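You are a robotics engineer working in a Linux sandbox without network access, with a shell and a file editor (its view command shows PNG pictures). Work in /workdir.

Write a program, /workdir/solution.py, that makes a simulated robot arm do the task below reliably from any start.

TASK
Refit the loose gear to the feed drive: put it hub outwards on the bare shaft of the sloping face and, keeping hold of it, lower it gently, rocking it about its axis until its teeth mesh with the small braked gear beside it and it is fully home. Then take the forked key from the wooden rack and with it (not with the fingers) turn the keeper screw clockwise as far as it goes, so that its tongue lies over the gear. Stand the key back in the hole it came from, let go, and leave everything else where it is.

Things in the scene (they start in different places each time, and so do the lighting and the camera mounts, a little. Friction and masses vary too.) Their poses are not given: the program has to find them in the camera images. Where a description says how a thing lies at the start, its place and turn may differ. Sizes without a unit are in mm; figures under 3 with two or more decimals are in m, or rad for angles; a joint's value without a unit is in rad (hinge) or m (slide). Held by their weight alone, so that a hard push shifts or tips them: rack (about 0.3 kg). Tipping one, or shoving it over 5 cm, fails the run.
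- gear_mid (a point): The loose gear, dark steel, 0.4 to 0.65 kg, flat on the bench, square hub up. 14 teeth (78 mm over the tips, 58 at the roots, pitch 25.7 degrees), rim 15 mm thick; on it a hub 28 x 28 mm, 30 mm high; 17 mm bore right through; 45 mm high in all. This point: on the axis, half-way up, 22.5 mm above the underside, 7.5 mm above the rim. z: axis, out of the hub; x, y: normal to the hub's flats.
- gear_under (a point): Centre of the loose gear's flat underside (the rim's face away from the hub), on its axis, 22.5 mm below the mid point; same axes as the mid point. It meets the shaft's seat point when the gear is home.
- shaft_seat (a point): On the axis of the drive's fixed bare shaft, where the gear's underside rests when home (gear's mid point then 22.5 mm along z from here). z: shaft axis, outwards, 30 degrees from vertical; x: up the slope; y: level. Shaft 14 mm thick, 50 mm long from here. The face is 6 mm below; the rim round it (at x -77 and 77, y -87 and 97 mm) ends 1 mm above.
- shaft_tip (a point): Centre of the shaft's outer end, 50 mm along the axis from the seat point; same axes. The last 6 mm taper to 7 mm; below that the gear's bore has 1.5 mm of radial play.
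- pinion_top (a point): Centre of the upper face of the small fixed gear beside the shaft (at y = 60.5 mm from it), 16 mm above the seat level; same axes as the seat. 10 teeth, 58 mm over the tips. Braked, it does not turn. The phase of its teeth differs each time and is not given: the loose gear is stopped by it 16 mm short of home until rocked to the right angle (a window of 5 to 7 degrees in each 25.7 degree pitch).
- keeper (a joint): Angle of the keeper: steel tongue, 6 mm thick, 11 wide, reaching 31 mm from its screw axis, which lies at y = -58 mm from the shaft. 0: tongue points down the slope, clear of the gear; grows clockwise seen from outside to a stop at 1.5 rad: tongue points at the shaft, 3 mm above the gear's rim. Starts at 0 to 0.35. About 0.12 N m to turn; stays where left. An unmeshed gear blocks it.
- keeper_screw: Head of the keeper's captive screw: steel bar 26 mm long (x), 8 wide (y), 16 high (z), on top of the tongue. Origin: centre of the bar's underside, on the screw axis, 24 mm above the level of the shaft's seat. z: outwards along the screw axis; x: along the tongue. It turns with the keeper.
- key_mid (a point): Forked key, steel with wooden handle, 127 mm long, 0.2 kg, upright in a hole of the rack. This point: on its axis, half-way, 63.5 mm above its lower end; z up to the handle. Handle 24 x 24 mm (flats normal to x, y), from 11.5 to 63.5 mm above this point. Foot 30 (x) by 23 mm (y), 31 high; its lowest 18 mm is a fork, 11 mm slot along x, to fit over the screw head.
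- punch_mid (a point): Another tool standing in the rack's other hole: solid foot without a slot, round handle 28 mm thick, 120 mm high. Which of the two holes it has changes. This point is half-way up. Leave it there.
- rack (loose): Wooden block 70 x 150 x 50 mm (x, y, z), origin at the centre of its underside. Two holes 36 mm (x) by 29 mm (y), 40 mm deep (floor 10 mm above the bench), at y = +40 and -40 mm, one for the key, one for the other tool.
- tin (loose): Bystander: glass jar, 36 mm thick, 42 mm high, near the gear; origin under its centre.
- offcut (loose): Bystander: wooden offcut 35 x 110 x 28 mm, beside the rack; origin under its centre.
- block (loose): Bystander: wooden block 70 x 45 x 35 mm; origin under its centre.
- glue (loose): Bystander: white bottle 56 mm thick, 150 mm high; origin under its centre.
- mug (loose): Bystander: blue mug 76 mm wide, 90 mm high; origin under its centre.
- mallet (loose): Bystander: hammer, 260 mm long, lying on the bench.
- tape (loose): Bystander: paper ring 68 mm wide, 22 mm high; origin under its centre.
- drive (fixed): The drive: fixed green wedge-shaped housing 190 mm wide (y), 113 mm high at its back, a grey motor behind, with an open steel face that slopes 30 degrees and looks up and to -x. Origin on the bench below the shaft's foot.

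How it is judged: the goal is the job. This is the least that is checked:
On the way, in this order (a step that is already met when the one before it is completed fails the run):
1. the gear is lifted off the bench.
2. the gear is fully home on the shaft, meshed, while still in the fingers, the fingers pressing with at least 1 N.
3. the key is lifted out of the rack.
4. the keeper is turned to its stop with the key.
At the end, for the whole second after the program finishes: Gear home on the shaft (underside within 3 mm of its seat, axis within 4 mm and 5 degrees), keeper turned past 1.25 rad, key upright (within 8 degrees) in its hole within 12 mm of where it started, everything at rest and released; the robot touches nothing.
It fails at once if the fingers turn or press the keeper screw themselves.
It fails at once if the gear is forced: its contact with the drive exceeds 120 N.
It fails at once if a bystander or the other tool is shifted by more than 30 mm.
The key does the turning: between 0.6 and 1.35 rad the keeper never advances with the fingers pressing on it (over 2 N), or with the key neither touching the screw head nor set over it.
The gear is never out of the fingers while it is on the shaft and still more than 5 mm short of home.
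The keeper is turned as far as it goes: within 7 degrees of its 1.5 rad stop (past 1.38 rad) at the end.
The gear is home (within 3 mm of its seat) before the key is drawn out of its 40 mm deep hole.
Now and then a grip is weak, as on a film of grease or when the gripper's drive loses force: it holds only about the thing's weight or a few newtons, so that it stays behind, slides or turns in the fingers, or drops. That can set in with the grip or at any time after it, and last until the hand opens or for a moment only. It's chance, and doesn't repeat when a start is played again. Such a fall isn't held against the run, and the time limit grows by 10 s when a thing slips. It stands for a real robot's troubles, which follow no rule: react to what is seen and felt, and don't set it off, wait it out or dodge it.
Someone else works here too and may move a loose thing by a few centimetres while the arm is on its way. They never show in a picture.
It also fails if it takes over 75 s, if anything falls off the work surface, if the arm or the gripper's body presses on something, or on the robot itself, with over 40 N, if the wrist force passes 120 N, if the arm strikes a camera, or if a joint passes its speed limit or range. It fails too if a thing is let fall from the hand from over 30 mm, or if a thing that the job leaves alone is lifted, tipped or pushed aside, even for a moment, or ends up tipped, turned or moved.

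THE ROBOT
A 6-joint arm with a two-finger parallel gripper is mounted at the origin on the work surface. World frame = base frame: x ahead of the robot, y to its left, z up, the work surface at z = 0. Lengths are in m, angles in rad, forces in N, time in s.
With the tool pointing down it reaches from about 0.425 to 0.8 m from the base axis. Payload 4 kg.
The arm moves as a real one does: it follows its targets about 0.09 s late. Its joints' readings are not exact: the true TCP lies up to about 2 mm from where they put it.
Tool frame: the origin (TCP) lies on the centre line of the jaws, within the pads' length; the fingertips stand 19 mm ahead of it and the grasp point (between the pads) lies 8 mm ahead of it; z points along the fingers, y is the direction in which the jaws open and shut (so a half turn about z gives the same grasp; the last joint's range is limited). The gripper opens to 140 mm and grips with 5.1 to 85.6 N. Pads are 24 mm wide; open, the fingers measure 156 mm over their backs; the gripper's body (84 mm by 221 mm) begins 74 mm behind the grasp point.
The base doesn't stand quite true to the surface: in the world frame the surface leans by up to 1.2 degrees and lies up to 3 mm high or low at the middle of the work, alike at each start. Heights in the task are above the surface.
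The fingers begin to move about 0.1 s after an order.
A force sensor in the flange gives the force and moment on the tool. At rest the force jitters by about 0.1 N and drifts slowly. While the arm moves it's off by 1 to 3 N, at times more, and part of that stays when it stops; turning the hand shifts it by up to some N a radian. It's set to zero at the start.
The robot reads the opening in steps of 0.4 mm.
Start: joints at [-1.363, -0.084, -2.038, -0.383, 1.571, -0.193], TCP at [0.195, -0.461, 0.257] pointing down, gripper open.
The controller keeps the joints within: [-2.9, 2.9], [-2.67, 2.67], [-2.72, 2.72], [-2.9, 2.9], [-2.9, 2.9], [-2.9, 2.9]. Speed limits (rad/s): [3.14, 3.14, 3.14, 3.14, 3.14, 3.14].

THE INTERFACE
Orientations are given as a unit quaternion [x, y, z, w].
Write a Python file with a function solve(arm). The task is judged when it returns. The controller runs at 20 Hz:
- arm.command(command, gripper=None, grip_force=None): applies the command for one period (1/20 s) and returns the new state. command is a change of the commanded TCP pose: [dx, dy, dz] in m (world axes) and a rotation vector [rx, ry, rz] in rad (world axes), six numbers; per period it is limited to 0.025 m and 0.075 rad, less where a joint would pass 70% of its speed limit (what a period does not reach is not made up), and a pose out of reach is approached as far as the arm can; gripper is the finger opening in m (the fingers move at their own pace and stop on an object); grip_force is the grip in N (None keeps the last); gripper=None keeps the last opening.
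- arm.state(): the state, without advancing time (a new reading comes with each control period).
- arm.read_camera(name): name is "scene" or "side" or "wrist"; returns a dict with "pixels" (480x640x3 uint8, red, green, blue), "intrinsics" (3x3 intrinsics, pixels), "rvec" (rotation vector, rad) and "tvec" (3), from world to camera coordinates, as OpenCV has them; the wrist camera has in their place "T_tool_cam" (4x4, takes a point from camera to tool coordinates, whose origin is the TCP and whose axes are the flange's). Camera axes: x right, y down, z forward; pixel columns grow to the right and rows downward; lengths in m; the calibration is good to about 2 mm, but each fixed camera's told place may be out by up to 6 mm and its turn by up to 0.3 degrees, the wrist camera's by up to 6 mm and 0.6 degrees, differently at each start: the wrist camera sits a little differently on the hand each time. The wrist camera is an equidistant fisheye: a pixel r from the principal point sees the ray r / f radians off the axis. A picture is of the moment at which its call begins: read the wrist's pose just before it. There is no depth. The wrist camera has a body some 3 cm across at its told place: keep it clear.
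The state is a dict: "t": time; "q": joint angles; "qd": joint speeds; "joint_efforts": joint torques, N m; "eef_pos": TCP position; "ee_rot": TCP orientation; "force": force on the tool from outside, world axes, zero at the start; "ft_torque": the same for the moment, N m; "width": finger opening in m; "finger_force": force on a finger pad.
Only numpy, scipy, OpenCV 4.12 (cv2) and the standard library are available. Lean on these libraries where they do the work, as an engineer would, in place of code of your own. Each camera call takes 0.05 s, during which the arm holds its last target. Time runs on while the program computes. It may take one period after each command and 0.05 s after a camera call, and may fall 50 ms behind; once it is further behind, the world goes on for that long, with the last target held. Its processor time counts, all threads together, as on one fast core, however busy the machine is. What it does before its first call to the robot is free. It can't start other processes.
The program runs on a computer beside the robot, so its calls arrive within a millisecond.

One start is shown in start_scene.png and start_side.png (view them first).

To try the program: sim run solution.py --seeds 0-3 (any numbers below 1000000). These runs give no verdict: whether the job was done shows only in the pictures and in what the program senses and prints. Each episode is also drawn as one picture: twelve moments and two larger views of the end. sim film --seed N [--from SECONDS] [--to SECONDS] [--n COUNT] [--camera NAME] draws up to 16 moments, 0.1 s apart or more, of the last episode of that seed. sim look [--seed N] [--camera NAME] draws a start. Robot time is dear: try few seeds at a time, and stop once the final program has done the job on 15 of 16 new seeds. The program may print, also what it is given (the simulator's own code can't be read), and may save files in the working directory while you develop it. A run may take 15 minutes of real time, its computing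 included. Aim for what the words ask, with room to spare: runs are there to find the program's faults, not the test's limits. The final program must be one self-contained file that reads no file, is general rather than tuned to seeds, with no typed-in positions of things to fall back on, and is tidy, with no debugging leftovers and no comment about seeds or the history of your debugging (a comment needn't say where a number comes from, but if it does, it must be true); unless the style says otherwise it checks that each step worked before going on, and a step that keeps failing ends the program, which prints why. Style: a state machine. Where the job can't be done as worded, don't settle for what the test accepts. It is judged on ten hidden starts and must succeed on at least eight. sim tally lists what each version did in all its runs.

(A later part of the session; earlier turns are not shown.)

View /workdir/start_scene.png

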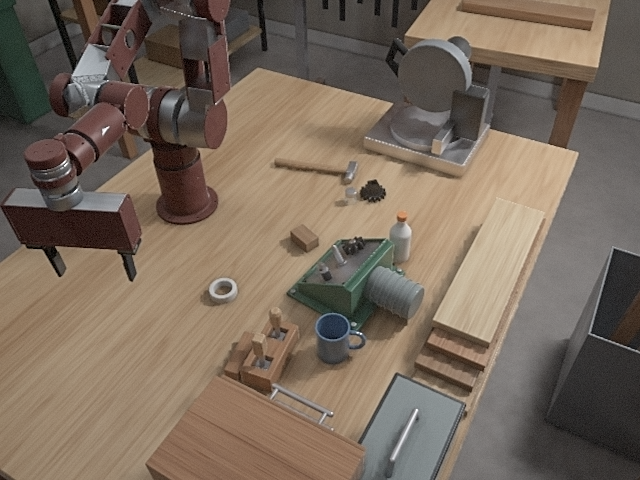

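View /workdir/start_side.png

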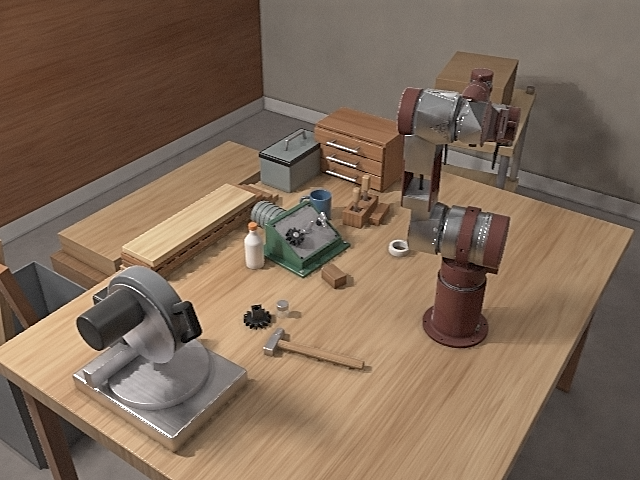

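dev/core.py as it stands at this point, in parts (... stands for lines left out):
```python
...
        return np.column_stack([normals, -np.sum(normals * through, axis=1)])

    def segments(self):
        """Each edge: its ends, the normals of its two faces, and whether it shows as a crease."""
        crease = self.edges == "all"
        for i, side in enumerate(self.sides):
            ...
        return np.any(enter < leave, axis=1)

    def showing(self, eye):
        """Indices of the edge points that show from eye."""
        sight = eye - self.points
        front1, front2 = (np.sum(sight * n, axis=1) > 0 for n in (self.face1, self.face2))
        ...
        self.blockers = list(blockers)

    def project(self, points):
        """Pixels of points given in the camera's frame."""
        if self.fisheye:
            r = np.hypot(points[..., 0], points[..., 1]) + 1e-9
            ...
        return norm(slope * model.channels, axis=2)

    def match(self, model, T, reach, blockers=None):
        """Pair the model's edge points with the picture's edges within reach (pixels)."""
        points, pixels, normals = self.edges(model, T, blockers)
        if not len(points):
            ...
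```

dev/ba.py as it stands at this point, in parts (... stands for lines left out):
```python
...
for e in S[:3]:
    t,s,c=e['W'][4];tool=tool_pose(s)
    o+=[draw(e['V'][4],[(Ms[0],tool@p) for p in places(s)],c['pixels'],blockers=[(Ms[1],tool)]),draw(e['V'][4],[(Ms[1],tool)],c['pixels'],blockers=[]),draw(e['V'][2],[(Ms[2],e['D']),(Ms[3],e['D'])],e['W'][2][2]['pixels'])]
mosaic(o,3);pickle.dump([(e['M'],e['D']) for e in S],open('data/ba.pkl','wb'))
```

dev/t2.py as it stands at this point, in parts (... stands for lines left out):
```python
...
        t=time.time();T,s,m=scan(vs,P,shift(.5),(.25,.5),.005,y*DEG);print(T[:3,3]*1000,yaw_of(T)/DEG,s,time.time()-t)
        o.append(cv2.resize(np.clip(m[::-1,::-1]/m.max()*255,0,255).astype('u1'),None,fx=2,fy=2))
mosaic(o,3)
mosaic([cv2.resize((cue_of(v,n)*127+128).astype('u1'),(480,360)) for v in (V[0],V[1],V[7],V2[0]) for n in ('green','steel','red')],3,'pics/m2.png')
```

```bash
cd /workdir; cat > dev/a_vision.py <<'E'
"""Refit the loose gear to the feed drive, then close its keeper with the forked key.

Things are found by colour in the pictures, then measured by fitting their edges in the wrist
camera, which is itself calibrated on the fingers. Whatever is in the hand is measured in the
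same picture as its target. The job is a state machine (class Job); each state checks its result.
"""
from enum import Enum, auto
from itertools import product

import cv2
import numpy as np
from numpy.linalg import inv, norm
from scipy.ndimage import gaussian_filter1d
from scipy.optimize import least_squares
from scipy.spatial.transform import Rotation

cv2.setNumThreads(1)

MM = 1e-3
DEG = np.pi / 180


# ---------------------------------------------------------------- poses (4x4 matrices)

def pose(pos=(0, 0, 0), rotvec=(0, 0, 0)):
    T = np.eye(4)
    T[:3, :3] = cv2.Rodrigues(np.array(rotvec, float))[0]
    T[:3, 3] = pos
    return T


def shift(x=0.0, y=0.0, z=0.0):
    return pose((x, y, z))


def spin(angle):
    return pose(rotvec=(0, 0, angle))


def pitch(angle):
    return pose(rotvec=(0, angle, 0))


def nudged(T, change):
    return T @ pose(change[:3], change[3:])


def raised(T, height):
    """T moved straight up to the given height, unless it is higher already."""
    return shift(z=max(0.0, height - T[2, 3])) @ T


def turn_of(T):
    return Rotation.from_matrix(T[:3, :3]).as_rotvec()


def yaw_of(T):
    return np.arctan2(T[1, 0], T[0, 0])


def tilt_of(T):
    return np.arccos(np.clip(T[2, 2], -1, 1))


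def bearing_of(T):
    return np.arctan2(T[1, 3], T[0, 3])


def wrap(angle, period=2 * np.pi):
    return (angle + period / 2) % period - period / 2


def apply(T, points):
    return points @ T[:3, :3].T + T[:3, 3]


FLIP = pose(rotvec=(np.pi, 0, 0))


# ---------------------------------------------------------------- shapes (outlines in mm)

def rectangle(x0, x1, y0, y1):
    return np.array([(x0, y0), (x1, y0), (x1, y1), (x0, y1)], float)


def centred(x, y):
    return rectangle(-x / 2, x / 2, -y / 2, y / 2)


def circle(radius, x=0.0, y=0.0, n=16):
    angles = np.arange(n) * 2 * np.pi / n
    return np.column_stack([x + radius * np.cos(angles), y + radius * np.sin(angles)])


def dotted(outline, per_side):
    ends = zip(outline, np.roll(outline, -1, axis=0))
    return np.vstack([np.linspace(a, b, per_side, endpoint=False) for a, b in ends])


def level(outline, z):
    """The outline at height z, as points in metres."""
    return np.column_stack([outline, np.full(len(outline), z)]) * MM


class Prism:
    """A convex solid between two counter-clockwise outlines.

    edges is "outline" (its silhouette shows), "all" (its creases too) or "none" (it only hides).
    """

    def __init__(self, outline, z0, z1, edges="outline", top=None, at=np.eye(4)):
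        self.edges = edges
        self.low = apply(at, level(outline, z0))
        self.high = apply(at, level(outline if top is None else top, z1))
        sides = np.cross(np.roll(self.low, -1, axis=0) - self.low, self.high - self.low)
        self.sides = sides / norm(sides, axis=1, keepdims=True)
        self.axis = at[:3, 2]

    def planes(self):
        normals = np.vstack([self.sides, self.axis, -self.axis])
        through = np.vstack([self.low, self.high[0], self.low[0]])
        return np.column_stack([normals, -np.sum(normals * through, axis=1)])

    def segments(self):
        """Each edge: its ends, the normals of its two faces, and whether it shows as a crease."""
        if self.edges == "none":
            return
        crease, count = self.edges == "all", len(self.sides)
        for i, side in enumerate(self.sides):
            j = (i + 1) % count
            yield self.high[i], self.high[j], side, self.axis, crease
            yield self.low[i], self.low[j], side, -self.axis, crease
            yield self.low[i], self.high[i], side, self.sides[i - 1], crease and count == 4


def teeth(count, root, tip, root_width, tip_width, height):
    tooth = np.array([(root, -root_width / 2), (tip, -tip_width / 2),
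                      (tip, tip_width / 2), (root, root_width / 2)])
    return [Prism(tooth, 0, height, at=spin(2 * np.pi * k / count)) for k in range(count)]


class Model:
    """Points along the edges of some prisms.

    channels weighs the picture's lightness, red-green and green-blue in finding those edges;
    keep(x, y, z), in mm, picks the points to use.
    """

    def __init__(self, prisms, spacing=4, channels=(1, 0, 0), keep=None):
        self.channels = channels
        planes = [prism.planes() for prism in prisms]
        self.planes = np.vstack(planes)
        self.first_plane = np.cumsum([0] + [len(p) for p in planes[:-1]])
        rows = []
        for prism in prisms:
            for a, b, face1, face2, crease in prism.segments():
                length = norm(b - a)
                n = max(1, round(length / (spacing * MM)))
                rows += [np.r_[a + (b - a) * (k + 0.5) / n, (b - a) / length, face1, face2, crease]
                         for k in range(n)]
        rows = np.reshape(rows, (-1, 13))
        if keep:
            rows = rows[keep(*rows[:, :3].T / MM)]
        self.points, self.tangents, self.face1, self.face2 = np.split(rows[:, :12], 4, axis=1)
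        self.crease = rows[:, 12] > 0

    def hides(self, points, eye, margin):
        """Which points (in the model's frame) the model, grown by margin, hides from eye."""
        normals, offsets = self.planes[:, :3], self.planes[:, 3] - margin
        near = np.float32(points @ normals.T + offsets)
        rate = np.float32(normals @ eye + offsets) - near
        crossing = -near / np.where(rate == 0, 1e-9, rate)
        enter = np.maximum.reduceat(np.where(rate < 0, crossing, 0), self.first_plane, axis=1)
        leave = np.minimum.reduceat(np.where(rate < 0, 1, crossing), self.first_plane, axis=1)
        return np.any(enter < leave, axis=1)

    def showing(self, eye):
        """Indices of the edge points that show from eye."""
        sight = eye - self.points
        front1, front2 = (np.sum(sight * face, axis=1) > 0 for face in (self.face1, self.face2))
        index = np.flatnonzero((front1 ^ front2) | (self.crease & front1))
        return index[~self.hides(self.points[index], eye, -0.2 * MM)]


# The hand, in the tool frame; a finger's y counts outwards from its pad.
FINGER = Model([Prism(rectangle(-11.1, 11.1, -0.1, 3), -32.3, 17.4),
                Prism(rectangle(-12, 12, 3, 12.1), -58, 19, top=rectangle(-11.9, 11.9, 3, 7.55))],
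               3, (1, 0.3, 0.3), lambda x, y, z: (z > -54) & ((abs(y - 3) > 0.05) | (z > 18)))
PALM = Model([Prism(rectangle(-42, 25.6, -110, 110), -150, -86.3)],
             6, (1, 1, 0.3), lambda x, y, z: (abs(y) < 75) & (x > 0) & (z > -120))
CARRIAGES = Model([Prism(centred(30, 220), -87, -54, "none")])
HAND_ROOM = np.vstack([level(dotted(centred(100, 240), 8), z) for z in (-60, -100)])
GRASP_POINT = shift(z=8 * MM)

# The gear, from the centre of its underside; x is normal to a flat and runs through a tooth.
GEAR_PITCH = 2 * np.pi / 14
GEAR_RIM = teeth(14, 27, 38.7, 8, 3, 15) + [Prism(circle(27.5, n=28), 0, 15)]
GEAR_TEETH = Model(GEAR_RIM + [Prism(circle(18), 15, 45, "none")], 4, (1, 1, 1))
GEAR_HUB = Model([Prism(centred(28, 28), 15, 45, "all")], 3)
GEAR = Model(GEAR_RIM + [Prism(centred(28, 28), 15, 45, "all")], 4, (1, 1, 1))
GEAR_BULK = Model([Prism(circle(39, n=10), 0, 15, "none"), Prism(centred(28, 28), 15, 45, "none")])

# The drive, from the shaft's seat.
SEAT_ON_BENCH = shift(z=77.5 * MM) @ pitch(-30 * DEG)
PINION_AXIS = shift(y=60.5 * MM)
SCREW_AXIS = shift(y=-58 * MM, z=24 * MM)
KEEPER_STOP = 1.5
RIM = Model([Prism(bar, -6, 1) for bar in (rectangle(73.3, 80, -90, 100), rectangle(-80, -73.3, -90, 100),
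                                           rectangle(-80, 80, -90, -84.3), rectangle(-80, 80, 94.3, 100))]
            + [Prism(circle(29, 0, 60.5, 8), 0, 16, "none"), Prism(circle(15, 0, -58, 8), 0, 40, "none")],
            6, (0.1, 1, 0.3),
            lambda x, y, z: (abs(x) < 77) & (abs(y - 5) < 82) | (abs(x) < 67) & (abs(y - 5) < 92))
FITTINGS = Model([Prism(circle(4.2, x, y, 8), -6, -4.15) for x in (-66.1, 66.1) for y in (-76.3, 86.3)]
                 + [Prism(circle(8.9, 0, 60.5), 16, 18.4), Prism(circle(12.75), -6, 0), Prism(circle(7), 0, 44)])
DRIVE = [RIM, FITTINGS]
PINION = Model(teeth(10, 17.3, 28.7, 7.5, 2.6, 16) + [Prism(circle(17.6, n=20), 0, 16, "none")], 3)
KEEPER = Model([Prism(centred(26, 8), 0, 16, "all"), Prism(rectangle(-31, 0, -5.5, 5.5), -6, 0, "all"),
                Prism(circle(10), -6, 0, "none")], 2)

# The rack from the centre of its underside, the tools from their lower ends.
RACK_HOLES = [shift(y=y * MM, z=10 * MM) for y in (40, -40)]
RACK = Model([Prism(centred(70, 150), 0, 50)], 6, (0.5, 2, 0))
RACK_MOUTHS = Model([Prism(rectangle(-20, 20, y - 16.5, y + 16.5), 49.9, 50) for y in (40, -40)], 4, (1, 1, 0))
KEY_HANDLE = Prism(centred(24, 24), 75, 126.5)
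KEY = Model([KEY_HANDLE, Prism(circle(5, n=8), 31, 75, "none"), Prism(centred(30, 23), 0, 31, "all")], 3, (1, 1, 1))
SQUARE_HANDLE = Model([KEY_HANDLE], 3, (1, 2, 0))
ROUND_HANDLE = Model([Prism(circle(14, n=20), 75, 119)], 3, (1, 2, 0))
TOOL_BULK = Model([Prism(circle(16, n=8), 72, 127, "none"), Prism(circle(6, n=6), 31, 72, "none")])

# Colour templates: (colour, weight, points) in a frame that stands on the bench.
DRIVE_COLOURS = [("green", 1, apply(SEAT_ON_BENCH, level(dotted(rectangle(-78, 78, -88, 98), 6), 0))),
                 ("green", -1, apply(SEAT_ON_BENCH, level(dotted(rectangle(-64, 64, -74, 84), 4), -6)))]
GEAR_COLOURS = [("dark", 1, np.vstack([level(circle(25, n=12), 10), level(circle(12, n=4), 40)])),
                ("wood", 1, level(circle(50), 10))]
RACK_COLOURS = [("red", 1, level(dotted(centred(56, 134), 5), 50)),
                ("red", 0.3, level(circle(10, n=4), 50)),
                ("red", -0.6, level(dotted(centred(90, 170), 5), 50)),
                ("red", -0.6, np.vstack([level(circle(6, 0, y, 4), 50) for y in (40, -40)]))]


# ---------------------------------------------------------------- pictures

class View:
    """One picture and the camera that took it.

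    blockers lists (model, world pose) of things known to stand in the way.
    """

    def __init__(self, shot, camera, blockers=()):
        mixer = np.float32([[1 / 3, 1 / 3, 1 / 3], [1, -1, 0], [0, 1, -1]])
        light, red, yellow = cv2.split(cv2.transform(np.float32(shot["pixels"]), mixer))
        gain = 200 / (light + 25)
        self.image = cv2.merge([light, red * gain, yellow * gain])
        self.K = shot["intrinsics"]
        self.fisheye = "T_tool_cam" in shot
        self.camera = camera
        self.blockers = list(blockers)
        self.cache = {}

    def project(self, points):
        """Pixels of points given in the camera's frame."""
        if self.fisheye:
            r = np.hypot(points[..., 0], points[..., 1]) + 1e-9
            scale = np.arctan2(r, points[..., 2]) / r
        else:
            scale = 1 / points[..., 2]
        return points[..., :2] * (self.K[0, 0] * scale)[..., None] + self.K[:2, 2]

    def read(self, image, points):
        """Values of image at a 2-D array of world points; 0 outside the picture."""
        return cv2.remap(image, np.float32(self.project(apply(inv(self.camera), points))), None, cv2.INTER_LINEAR)

    def colour(self, name):
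        """A picture of how well each pixel has the named colour, from -1 to 1."""
        if name not in self.cache:
            light, red, yellow = cv2.split(cv2.blur(self.image, (3, 3)))
            light0, red0, yellow0 = self.bench_colour()
            warmth = (red + yellow) / (red0 + yellow0)
            redness = (red - red0 - 0.3 * (yellow - yellow0) - 9) / 5
            if name == "green":
                value = -red / 12 - 0.5
            elif name == "red":
                value = redness
            elif name == "wood":
                value = np.minimum(np.minimum((warmth - 0.6) / 0.15, -redness), (light / light0 - 0.4) / 0.1)
            else:
                value = np.minimum((0.33 - abs(warmth) * (light + 25) / (light0 + 25)) / 0.08, red / 8 + 1.5)
                if name == "dark":
                    value = np.minimum(value, (0.8 - light / light0) / 0.15)
            self.cache[name] = np.clip(value, -1, 1)
        return self.cache[name]

    def bench_colour(self):
        if "bench" not in self.cache:
            grid = np.stack(np.meshgrid(np.arange(0.2, 0.7, 0.01), np.arange(-0.45, 0.45, 0.01), [0.0]), -1)[:, :, 0]
            seen = self.read(self.image, grid).reshape(-1, 3)
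            self.cache["bench"] = np.median(seen[(seen[:, 0] > 70) & (seen[:, 2] > 15)], axis=0)
        return self.cache["bench"]

    def edge_field(self, channels):
        """Direction (as a doubled angle) and clearness of the edge at each pixel."""
        if channels not in self.cache:
            gx, gy = (cv2.Sobel(self.image, -1, dx, 1 - dx, scale=1 / 8) for dx in (1, 0))
            weights = np.float32([channels]) ** 2
            xx, yy, xy = (cv2.transform(a * b, weights) for a, b in ((gx, gx), (gy, gy), (gx, gy)))
            total = xx + yy + 5 ** 2
            self.cache[channels] = cv2.GaussianBlur(cv2.merge([(xx - yy) / total, 2 * xy / total]), (3, 3), 0.7)
        return self.cache[channels]

    def edges(self, model, T):
        """The model's visible edge points at world pose T, their pixels and their image normals."""
        to_camera = inv(self.camera) @ T
        index = model.showing(inv(to_camera)[:3, 3])
        for blocker, place in self.blockers:
            if blocker is not model:
                back = inv(place)
                points = apply(back @ T, model.points[index])
                index = index[~blocker.hides(points, (back @ self.camera)[:3, 3], 1.0 * MM)]
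        points = model.points[index]
        pixels = self.project(apply(to_camera, points))
        along = self.project(apply(to_camera, points + MM * model.tangents[index])) - pixels
        length = norm(along, axis=1)
        keep = np.all((pixels > 4) & (pixels < np.array(self.image.shape[1::-1]) - 4), axis=1) & (length > 0.2)
        return points[keep], pixels[keep], along[keep, ::-1] * (1, -1) / length[keep, None]

    def agreement(self, models, T, slides=np.zeros((1, 2))):
        """How well the models' edges lie on the picture's (up to 1), for each slide in pixels."""
        total, count = np.zeros(len(slides)), 0
        for model in models:
            _, pixels, normals = self.edges(model, T)
            if len(pixels):
                places = np.float32(pixels)[None] + np.float32(slides)[:, None]
                field = cv2.remap(self.edge_field(model.channels), places, None, cv2.INTER_LINEAR)
                doubled = np.column_stack([normals[:, 0] ** 2 - normals[:, 1] ** 2, 2 * normals.prod(axis=1)])
                total += field.reshape(len(slides), -1) @ np.float32(doubled).ravel()
                count += len(pixels)
        return total / max(count, 20)

    def match(self, model, T, reach):
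        """Pair the model's edge points with the picture's edges within reach (pixels)."""
        points, pixels, normals = self.edges(model, T)
        if not len(points):
            return points, normals, np.zeros(0), np.zeros(0)
        offsets, step = np.linspace(-reach - 1.5, reach + 1.5, 25, retstep=True)
        across = pixels[:, None] + offsets[:, None] * normals[:, None]
        along = (normals[:, ::-1] * (1, -1))[:, None]
        profile = sum(cv2.remap(self.image, np.float32(across + k * along), None, cv2.INTER_LINEAR)
                      for k in (-1, 0, 1)) / 3
        slope = gaussian_filter1d(profile, max(0.7 / step, 0.7), axis=1, order=1, mode="nearest") / step
        strength = norm(slope * model.channels, axis=2)
        left, mid, right = strength[:, :-2], strength[:, 1:-1], strength[:, 2:]
        merit = ((mid > left) & (mid >= right)) * np.sqrt(mid) * np.exp(-(offsets[1:-1] / reach) ** 2)
        best = np.arange(len(points)), merit.argmax(axis=1)
        left, mid, right = left[best], mid[best], right[best]
        between = np.clip(0.5 * (left - right) / np.minimum(left - 2 * mid + right, -1e-6), -1, 1)
        found = np.sum(pixels * normals, axis=1) + offsets[1:-1][best[1]] + between * step
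        return points, normals, found, (merit[best] > 0) * mid ** 2 / (mid ** 2 + 5 ** 2)

    def misfit(self, matches, to_camera, reach):
        """Weighted distances between matched edges and the model, with outliers played down."""
        points, normals, found, weight = matches
        error = np.sum(self.project(apply(to_camera, points)) * normals, axis=1) - found
        scale = 0.3 * reach
        return weight * np.sign(error) * scale * np.sqrt(np.log1p((error / scale) ** 2))


def scan(views, template, frame, half, cell, yaws=(0.0,), count=1):
    """The best poses of a colour template, slid (by up to half) and turned in frame's xy plane."""
    yaws = np.asarray(yaws)
    pad = int(max(norm(points[:, :2], axis=1).max() for _, _, points in template) / cell) + 2
    nx, ny = (int(h / cell) for h in half)
    xs, ys = (np.arange(-n - pad, n + pad + 1) * cell for n in (nx, ny))
    layers = {}
    scores = np.zeros((len(yaws), 2 * nx + 1, 2 * ny + 1), np.float32)
    for name, weight, points in template:
        for x, y, z in points:
            height = round(z, 2)
            if (name, height) not in layers:
                grid = apply(frame, np.stack(np.broadcast_arrays(xs[:, None], ys[None], height), axis=-1))
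                layers[name, height] = sum(view.read(view.colour(name), grid) for view in views)
            layer = layers[name, height] * np.float32(weight / len(points))
            rows = np.rint((x * np.cos(yaws) - y * np.sin(yaws)) / cell).astype(int) + pad
            cols = np.rint((x * np.sin(yaws) + y * np.cos(yaws)) / cell).astype(int) + pad
            for score, i, j in zip(scores, rows, cols):
                score += layer[i:i + 2 * nx + 1, j:j + 2 * ny + 1]
    poses, apart = [], int(0.04 / cell)
    for _ in range(count):
        k, i, j = np.unravel_index(scores.argmax(), scores.shape)
        poses.append(frame @ shift((i - nx) * cell, (j - ny) * cell) @ spin(yaws[k]))
        scores[:, max(0, i - apart):i + apart, max(0, j - apart):j + apart] = -np.inf
    return poses


def snap(models, guesses, view, radius):
    """The guess whose edges agree best with the view, slid by up to radius pixels; and how well."""
    steps = np.arange(-radius, radius + 1)
    slides = np.stack(np.meshgrid(steps, steps), axis=-1).reshape(-1, 2)
    scores = np.array([view.agreement(models, T, slides) for T in guesses])
    k, s = np.unravel_index(scores.argmax(), scores.shape)
    T = guesses[k]
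    # Turn the slide in the picture into a shift across the line of sight.
    centre = apply(inv(view.camera) @ T, models[0].points.mean(axis=0))
    jacobian = (view.project(centre + MM * np.eye(3)) - view.project(centre)).T / MM
    return shift(*view.camera[:3, :3] @ np.linalg.pinv(jacobian) @ slides[s]) @ T, scores[k, s]


def fit(models, T, views, slack, reaches=(3, 2)):
    """Refine pose T on the views' edges; slack is its likely error along (mm) and about (deg) its axes."""
    slack = np.multiply(slack, [MM] * 3 + [DEG] * 3)
    x = np.zeros(6)
    for reach in reaches:
        pairs = [(view, inv(view.camera), view.match(model, nudged(T, x * slack), reach))
                 for view in views for model in models]

        def residuals(x):
            moved = nudged(T, x * slack)
            return np.concatenate([view.misfit(m, back @ moved, reach) for view, back, m in pairs] + [x])

        x = least_squares(residuals, x, max_nfev=4).x
    return nudged(T, x * slack)


def best_angle(model, axis, views, angles):
    """The turn of model about the z of axis that agrees best with the views; and how well."""
    scores = [np.mean([view.agreement([model], axis @ spin(a)) for view in views]) for a in angles]
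    return angles[np.argmax(scores)], max(scores)


def finger_poses(width):
    return [shift(y=width / 2), spin(np.pi) @ shift(y=width / 2)]


def calibrate(shot, width):
    """The wrist camera's true pose on the tool, from how it sees the fingers and the palm."""
    told = shot["T_tool_cam"]
    view = View(shot, told)
    parts = [(FINGER, place) for place in finger_poses(width)]
    steps = np.arange(-24, 25)
    slides = np.stack(np.meshgrid(steps, steps), axis=-1).reshape(-1, 2)
    slide = slides[sum(view.agreement([FINGER], place, slides) for _, place in parts).argmax()]
    slack = np.array([4 * MM] * 3 + [0.4 * DEG] * 3)
    x = np.r_[-slide * norm(told[:3, 3]) / view.K[0, 0], np.zeros(4)] / slack
    for reach, palm_reach in ((7, 0), (4, 12), (3, 5), (2, 2)):
        view.camera = nudged(told, x * slack)
        pairs = [(place, view.match(model, place, reach), reach) for model, place in parts]
        if palm_reach:
            pairs.append((np.eye(4), view.match(PALM, np.eye(4), palm_reach), palm_reach))

        def residuals(x):
            back = inv(nudged(told, x * slack))
            return np.concatenate([view.misfit(m, back @ place, r) for place, m, r in pairs] + [0.5 * x])

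        x = least_squares(residuals, x, max_nfev=5).x
    view.camera = nudged(told, x * slack)
    return view.camera, np.mean([view.agreement([FINGER], place) for _, place in parts])


def wrist_view(shot, tool, mount, width):
    hand = [(FINGER, tool @ place) for place in finger_poses(width)] + [(PALM, tool), (CARRIAGES, tool)]
    return View(shot, tool @ mount, hand)


# ---------------------------------------------------------------- finding the things

def find_drive(view, near):
    """The shaft's seat, given the rough place of the drive on the bench."""
    base, = scan([view], DRIVE_COLOURS, near, (0.02, 0.02), 0.002, np.arange(-8, 9, 2) * DEG)
    seat, _ = snap(DRIVE, [base @ spin(a * DEG) @ SEAT_ON_BENCH for a in (-2, -1, 0, 1, 2)], view, 6)
    seat = fit(DRIVE, seat, [view], (4, 4, 4, 0.5, 0.5, 2), (4, 2))
    return seat, view.agreement(DRIVE, seat)[0]


def find_gear(view, near, half):
    """The gear lying hub up within half (m) of near."""
    def teeth_at(place):
        return snap([GEAR_TEETH], [place @ spin(a) for a in np.arange(6) * GEAR_PITCH / 6], view, 8)

    places = scan([view], GEAR_COLOURS, near, (half, half), 0.003, count=2)
    gear, _ = max(map(teeth_at, places), key=lambda found: found[1])
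    gear = fit([GEAR_TEETH], gear, [view], (3, 3, 3, 0.5, 0.5, 3))
    angle, _ = best_angle(GEAR_HUB, gear, [view], np.arange(7) * GEAR_PITCH)
    gear = fit([GEAR], gear @ spin(angle), [view], (2, 2, 2, 0.5, 0.5, 1), (2,))
    return gear, view.agreement([GEAR], gear)[0]


def find_rack(view, near, half, yaws):
    """The rack within half (m) of near."""
    rack, = scan([view], RACK_COLOURS, near, (half, half), 0.003, yaws)
    others = list(view.blockers)
    view.blockers += [(TOOL_BULK, rack @ hole) for hole in RACK_HOLES]
    models = [RACK, RACK_MOUTHS]
    rack, _ = snap(models, [rack @ spin(a * DEG) for a in np.arange(-8, 9, 2)], view, 7)
    rack = fit(models, rack, [view], (3, 3, 1.5, 0.3, 0.3, 2))
    score = view.agreement(models, rack)[0]
    view.blockers = others
    return rack, score


def key_evidence(view, rack):
    """Positive if the square handle stands in the rack's first hole, negative if in its second."""
    square, round_ = ([snap([model], [rack @ hole], view, 4)[1] for hole in RACK_HOLES]
                      for model in (SQUARE_HANDLE, ROUND_HANDLE))
    return square[0] + round_[1] - square[1] - round_[0]


def crowding(views, tool):
    """The share of the room the hand's body needs at tool that no view shows to be empty."""
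    points = apply(tool, HAND_ROOM)[None]
    return np.mean(np.max([view.read(view.colour("wood"), points) for view in views], axis=0) < 0.2)
E
cat > dev/dv.py <<'E'
import cv2,numpy as np
def draw(view, items, pix, size=400):
    E=[view.edges(m,T) for m,T in items]; uv=np.vstack([e[1] for e in E])
    if not len(uv): return cv2.resize(pix[...,::-1],(size,size))
    c=(uv.min(0)+uv.max(0))/2; h=(uv.max(0)-uv.min(0)).max()/2+8; z=size/(2*h)
    A=np.array([[z,0,size/2-z*c[0]],[0,z,size/2-z*c[1]]]); im=cv2.warpAffine(pix[...,::-1].copy(),A,(size,size),flags=cv2.INTER_CUBIC)
    for _,u,n in E:
        t=n[:,::-1]*(1,-1); u=u*z+A[:,2]
        for a,b in zip(u-1.5*t,u+1.5*t): cv2.line(im,tuple((a*16).astype(int)),tuple((b*16).astype(int)),(255,0,0),1,cv2.LINE_AA,4)
    return im
def mosaic(ims,n,name='/workdir/pics/m.png'):
    ims=list(ims)
    while len(ims)%n: ims.append(ims[0]*0)
    cv2.imwrite(name,np.vstack([np.hstack(ims[i:i+n]) for i in range(0,len(ims),n)]))
E
cat > dev/t5.py <<'E'
import sys; sys.path.insert(0,'dev')
from a_vision import *; from dv import *; import pickle,time,glob
np.set_printoptions(precision=2,suppress=True,linewidth=200)
def tool_pose(s): return pose(s["eef_pos"], Rotation.from_quat(s["ee_rot"]).as_rotvec())
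BA=pickle.load(open('data/ba.pkl','rb'));o=[];o2=[]
def tm(f,*a):
    t=time.time();r=f(*a);T.append(time.time()-t);return r
for f,(Mb,Db) in zip(sorted(glob.glob('data/s_*')),BA):
    pics,D,G,R=pickle.load(open(f,'rb'));T=[]
    W={t:(s,c) for n,t,s,c in pics if n=='wrist'}
    M,sc=tm(calibrate,W['start'][1],W['start'][0]['width']);d=M@inv(Mb);print(f,'cal',sc.round(2),d[:3,3]*1000,turn_of(d)*1000)
    V={t:wrist_view(c,tool_pose(s),M,s['width']) for t,(s,c) in W.items()};P={t:c['pixels'] for t,(s,c) in W.items()}
    F=[View(c,inv(pose(c['tvec'],c['rvec']))) for n,t,s,c in pics[:2]]+[V['survey']]
    D,G,R=[tm(scan,F,Pp,shift(.5),(.22,.48),.005,y*DEG)[0] for Pp,y in ((DRIVE_COLOURS,np.arange(-50,51,5)),(GEAR_COLOURS,np.zeros(1)),(RACK_COLOURS,np.arange(-90,90,10)))]
    S,sc=tm(find_drive,V['drive'],D);S2,sc2=find_drive(V['drive2'],D);print('  drive',S[:3,3]*1000,(S@inv(SEAT_ON_BENCH))[:2,2]*1000,sc.round(2),S2[:3,3]*1000,(S2@inv(SEAT_ON_BENCH))[:2,2]*1000,sc2.round(2))
    ph=[tm(best_angle,PINION,s@PINION_AXIS,[V[t]],np.arange(36)*DEG) for s,t in((S,'drive'),(S2,'drive2'))]
    ke=[tm(best_angle,KEEPER,s@SCREW_AXIS,[V[t]],-np.arange(-5,95,2)*DEG) for s,t in((S,'drive'),(S2,'drive2'))]
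    print('  pinion',np.array(ph)*(1/DEG,1).__getitem__(slice(None))[0:2] if 0 else (np.array(ph)*[1/DEG,1]).ravel(),'keeper',(np.array(ke)*[1/DEG,1]).ravel())
    g,sc=tm(find_gear,V['gear'],G,.08);print('  gear',G[:2,3]*1000,g[:3,3]*1000,(yaw_of(g)/DEG).round(1),sc.round(2))
    r,sc=tm(find_rack,V['rack'],R,.08,np.arange(-90,90,6)*DEG);ev=tm(key_evidence,V['rack'],r);print('  rack',R[:2,3]*1000,(yaw_of(R)/DEG).round(),r[:3,3]*1000,(yaw_of(r)/DEG).round(1),sc.round(2),ev.round(2))
    r2,sc=find_rack(V['rack2'],r,.03,np.arange(-12,13,6)*DEG);print('     r2',r2[:3,3]*1000,(yaw_of(r2)/DEG).round(1),sc.round(2),key_evidence(V['rack2'],r2).round(2)); print('  t',np.array(T))
    o+=[draw(V['drive'],[(PINION,S@PINION_AXIS@spin(ph[0][0]))],P['drive'],300),draw(V['drive'],[(KEEPER,S@SCREW_AXIS@spin(ke[0][0]))],P['drive'],300),draw(V['gear'],[(GEAR,g)],P['gear'],300)]
    k=int(ev<0)
    o2+=[draw(V[t],[(RACK,x),(RACK_MOUTHS,x),(SQUARE_HANDLE,x@RACK_HOLES[k]),(ROUND_HANDLE,x@RACK_HOLES[1-k])],P[t],450) for t,x in(('rack',r),('rack2',r2))]
mosaic(o,6);mosaic(o2,4,'pics/m2.png')
E
export OMP_NUM_THREADS=1; python3 dev/t5.py
```

View /workdir/pics/m.png

View /workdir/pics/m2.png

```text
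data/s_1001.pkl cal 0.89 [ 0.    0.   -0.13] [-0.92 -1.5   0.24]
  drive [621.58  -0.69  78.84] [-1.73  0.25] 0.64 [621.63  -0.82  78.8 ] [-2.66  0.63] 0.59
  pinion [14.    0.27 13.    0.17] keeper [-19.     0.45 -19.     0.37]
  gear [ 475. -310.] [ 476.25 -311.33   -0.45] 51.8 0.4
  rack [380. 370.] 0.0 [399.89 359.39  -0.8 ] 13.6 0.57 -0.08
     r2 [398.4  359.44  -1.75] 13.9 0.5 -0.14
  t [0.31 0.12 0.08 0.06 0.13 0.04 0.05 0.05 0.05 0.19 0.1  0.02]
data/s_1191.pkl cal 0.88 [0.02 0.06 0.01] [ 0.2  -0.47  0.86]
  drive [ 535.71 -135.79   76.58] [-10.33  -1.8 ] 0.63 [ 536.44 -135.39   76.07] [-4.97 -9.56] 0.6
  pinion [15.    0.17 13.    0.23] keeper [-13.     0.39 -15.     0.34]
  gear [ 545. -385.] [ 544.28 -382.46   -1.38] 42.2 0.41
  rack [545. 175.] -10.0 [543.46 182.68  -1.63] -8.6 0.64 0.19
     r2 [543.82 183.42  -1.95] -8.5 0.54 0.17
  t [0.15 0.06 0.04 0.03 0.08 0.03 0.04 0.04 0.04 0.1  0.07 0.01]
data/s_2114.pkl cal 0.85 [-0.02 -0.02 -0.03] [-0.81 -0.6  -0.36]
  drive [576.28  95.88  78.67] [-12.87  -1.29] 0.68 [576.66  95.69  77.96] [-7.05 -4.56] 0.59
  pinion [2.   0.26 1.   0.31] keeper [-19.     0.43 -21.     0.38]
  gear [ 535. -290.] [ 530.64 -298.91   -0.65] 10.6 0.44
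  rack [435. 210.] -10.0 [422.3  213.65   1.08] -13.8 0.61 -0.11
     r2 [421.02 208.83   0.52] -14.0 0.39 0.07
  t [0.06 0.09 0.05 0.04 0.1  0.06 0.06 0.05 0.05 0.11 0.08 0.01]
data/s_3080.pkl cal 0.89 [ 0.01  0.04 -0.08] [ 0.03 -0.54  0.48]
  drive [611.89  19.58  78.59] [-3.92  1.  ] 0.68 [612.06  19.5   78.42] [-3.84 -1.3 ] 0.65
  pinion [34.    0.26 33.    0.34] keeper [-5.    0.42 -5.    0.43]
  gear [455. 205.] [459.37 208.51  -1.57] 17.1 0.4
  rack [ 445. -235.] 80.0 [ 483.92 -206.56    0.12] -3.4 0.61 0.14
     r2 [ 484.35 -206.68   -0.28] -3.6 0.62 0.16
  t [0.07 0.11 0.06 0.03 0.09 0.05 0.05 0.06 0.05 0.12 0.09 0.02]
data/s_3478.pkl cal 0.88 [0.02 0.01 0.01] [-0.39 -0.02  0.21]
  drive [616.19 -17.87  78.39] [-2.47 -3.14] 0.62 [616.46 -17.9   77.78] [-5.02 -1.59] 0.57
  pinion [22.    0.24 21.    0.3 ] keeper [-9.    0.4  -9.    0.37]
  gear [440. 355.] [444.9  353.33  -0.71] 143.7 0.31
  rack [ 405. -260.] -70.0 [ 449.8  -251.44   -1.18] -10.3 0.55 -0.16
     r2 [ 449.77 -252.24   -1.45] -10.3 0.54 -0.18
  t [0.09 0.09 0.08 0.04 0.08 0.05 0.05 0.05 0.05 0.12 0.08 0.02]
data/s_3608.pkl cal 0.83 [ 0.02  0.02 -0.01] [-1.11 -0.05  0.1 ]
  drive [480.43  58.24  78.4 ] [ 0.96 -2.5 ] 0.62 [480.15  58.22  77.03] [-1.38 -2.11] 0.68
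  pinion [10.    0.3   8.    0.24] keeper [-13.     0.43 -13.     0.3 ]
  gear [425. 295.] [429.84 297.52  -1.36] 133.7 0.4
  rack [ 380. -355.] 0.0 [ 358.58 -347.58    0.37] -28.2 0.54 -0.02
     r2 [ 359.95 -345.01    1.31] -28.6 0.41 -0.14
  t [0.08 0.08 0.05 0.03 0.08 0.05 0.05 0.05 0.05 0.11 0.08 0.01]
data/s_3720.pkl cal 0.87 [ 0.01  0.01 -0.04] [-0.68 -0.67  0.28]
  drive [592.87 -12.9   78.82] [-3.65  1.66] 0.68 [593.15 -13.24  78.05] [-5.84 -3.1 ] 0.63
  pinion [16.    0.41 16.    0.28] keeper [-5.    0.48 -3.    0.39]
  gear [485. 370.] [482.43 367.81  -0.76] 113.8 0.39
  rack [ 455. -315.] 0.0 [ 451.71 -317.08   -1.88] 6.0 0.63 -0.28
     r2 [ 453.1  -315.78    0.38] 4.9 0.48 0.01
  t [0.07 0.09 0.06 0.03 0.09 0.06 0.05 0.05 0.05 0.11 0.08 0.01]
data/s_4430.pkl cal 0.89 [ 0.01 -0.02  0.08] [-1.09 -0.04 -0.48]
  drive [553.51 -34.61  77.49] [-9.79  0.77] 0.62 [554.01 -34.15  76.44] [-3.33  0.17] 0.57
  pinion [16.    0.22 15.    0.28] keeper [-15.     0.4  -13.     0.33]
  gear [ 450. -310.] [ 447.55 -319.16   -2.96] 42.0 0.4
  rack [510. 195.] -10.0 [500.72 202.36  -1.25] -14.4 0.48 -0.27
     r2 [499.22 202.77  -1.63] -12.2 0.45 0.0
  t [0.07 0.09 0.06 0.03 0.09 0.06 0.05 0.06 0.06 0.12 0.08 0.02]
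```

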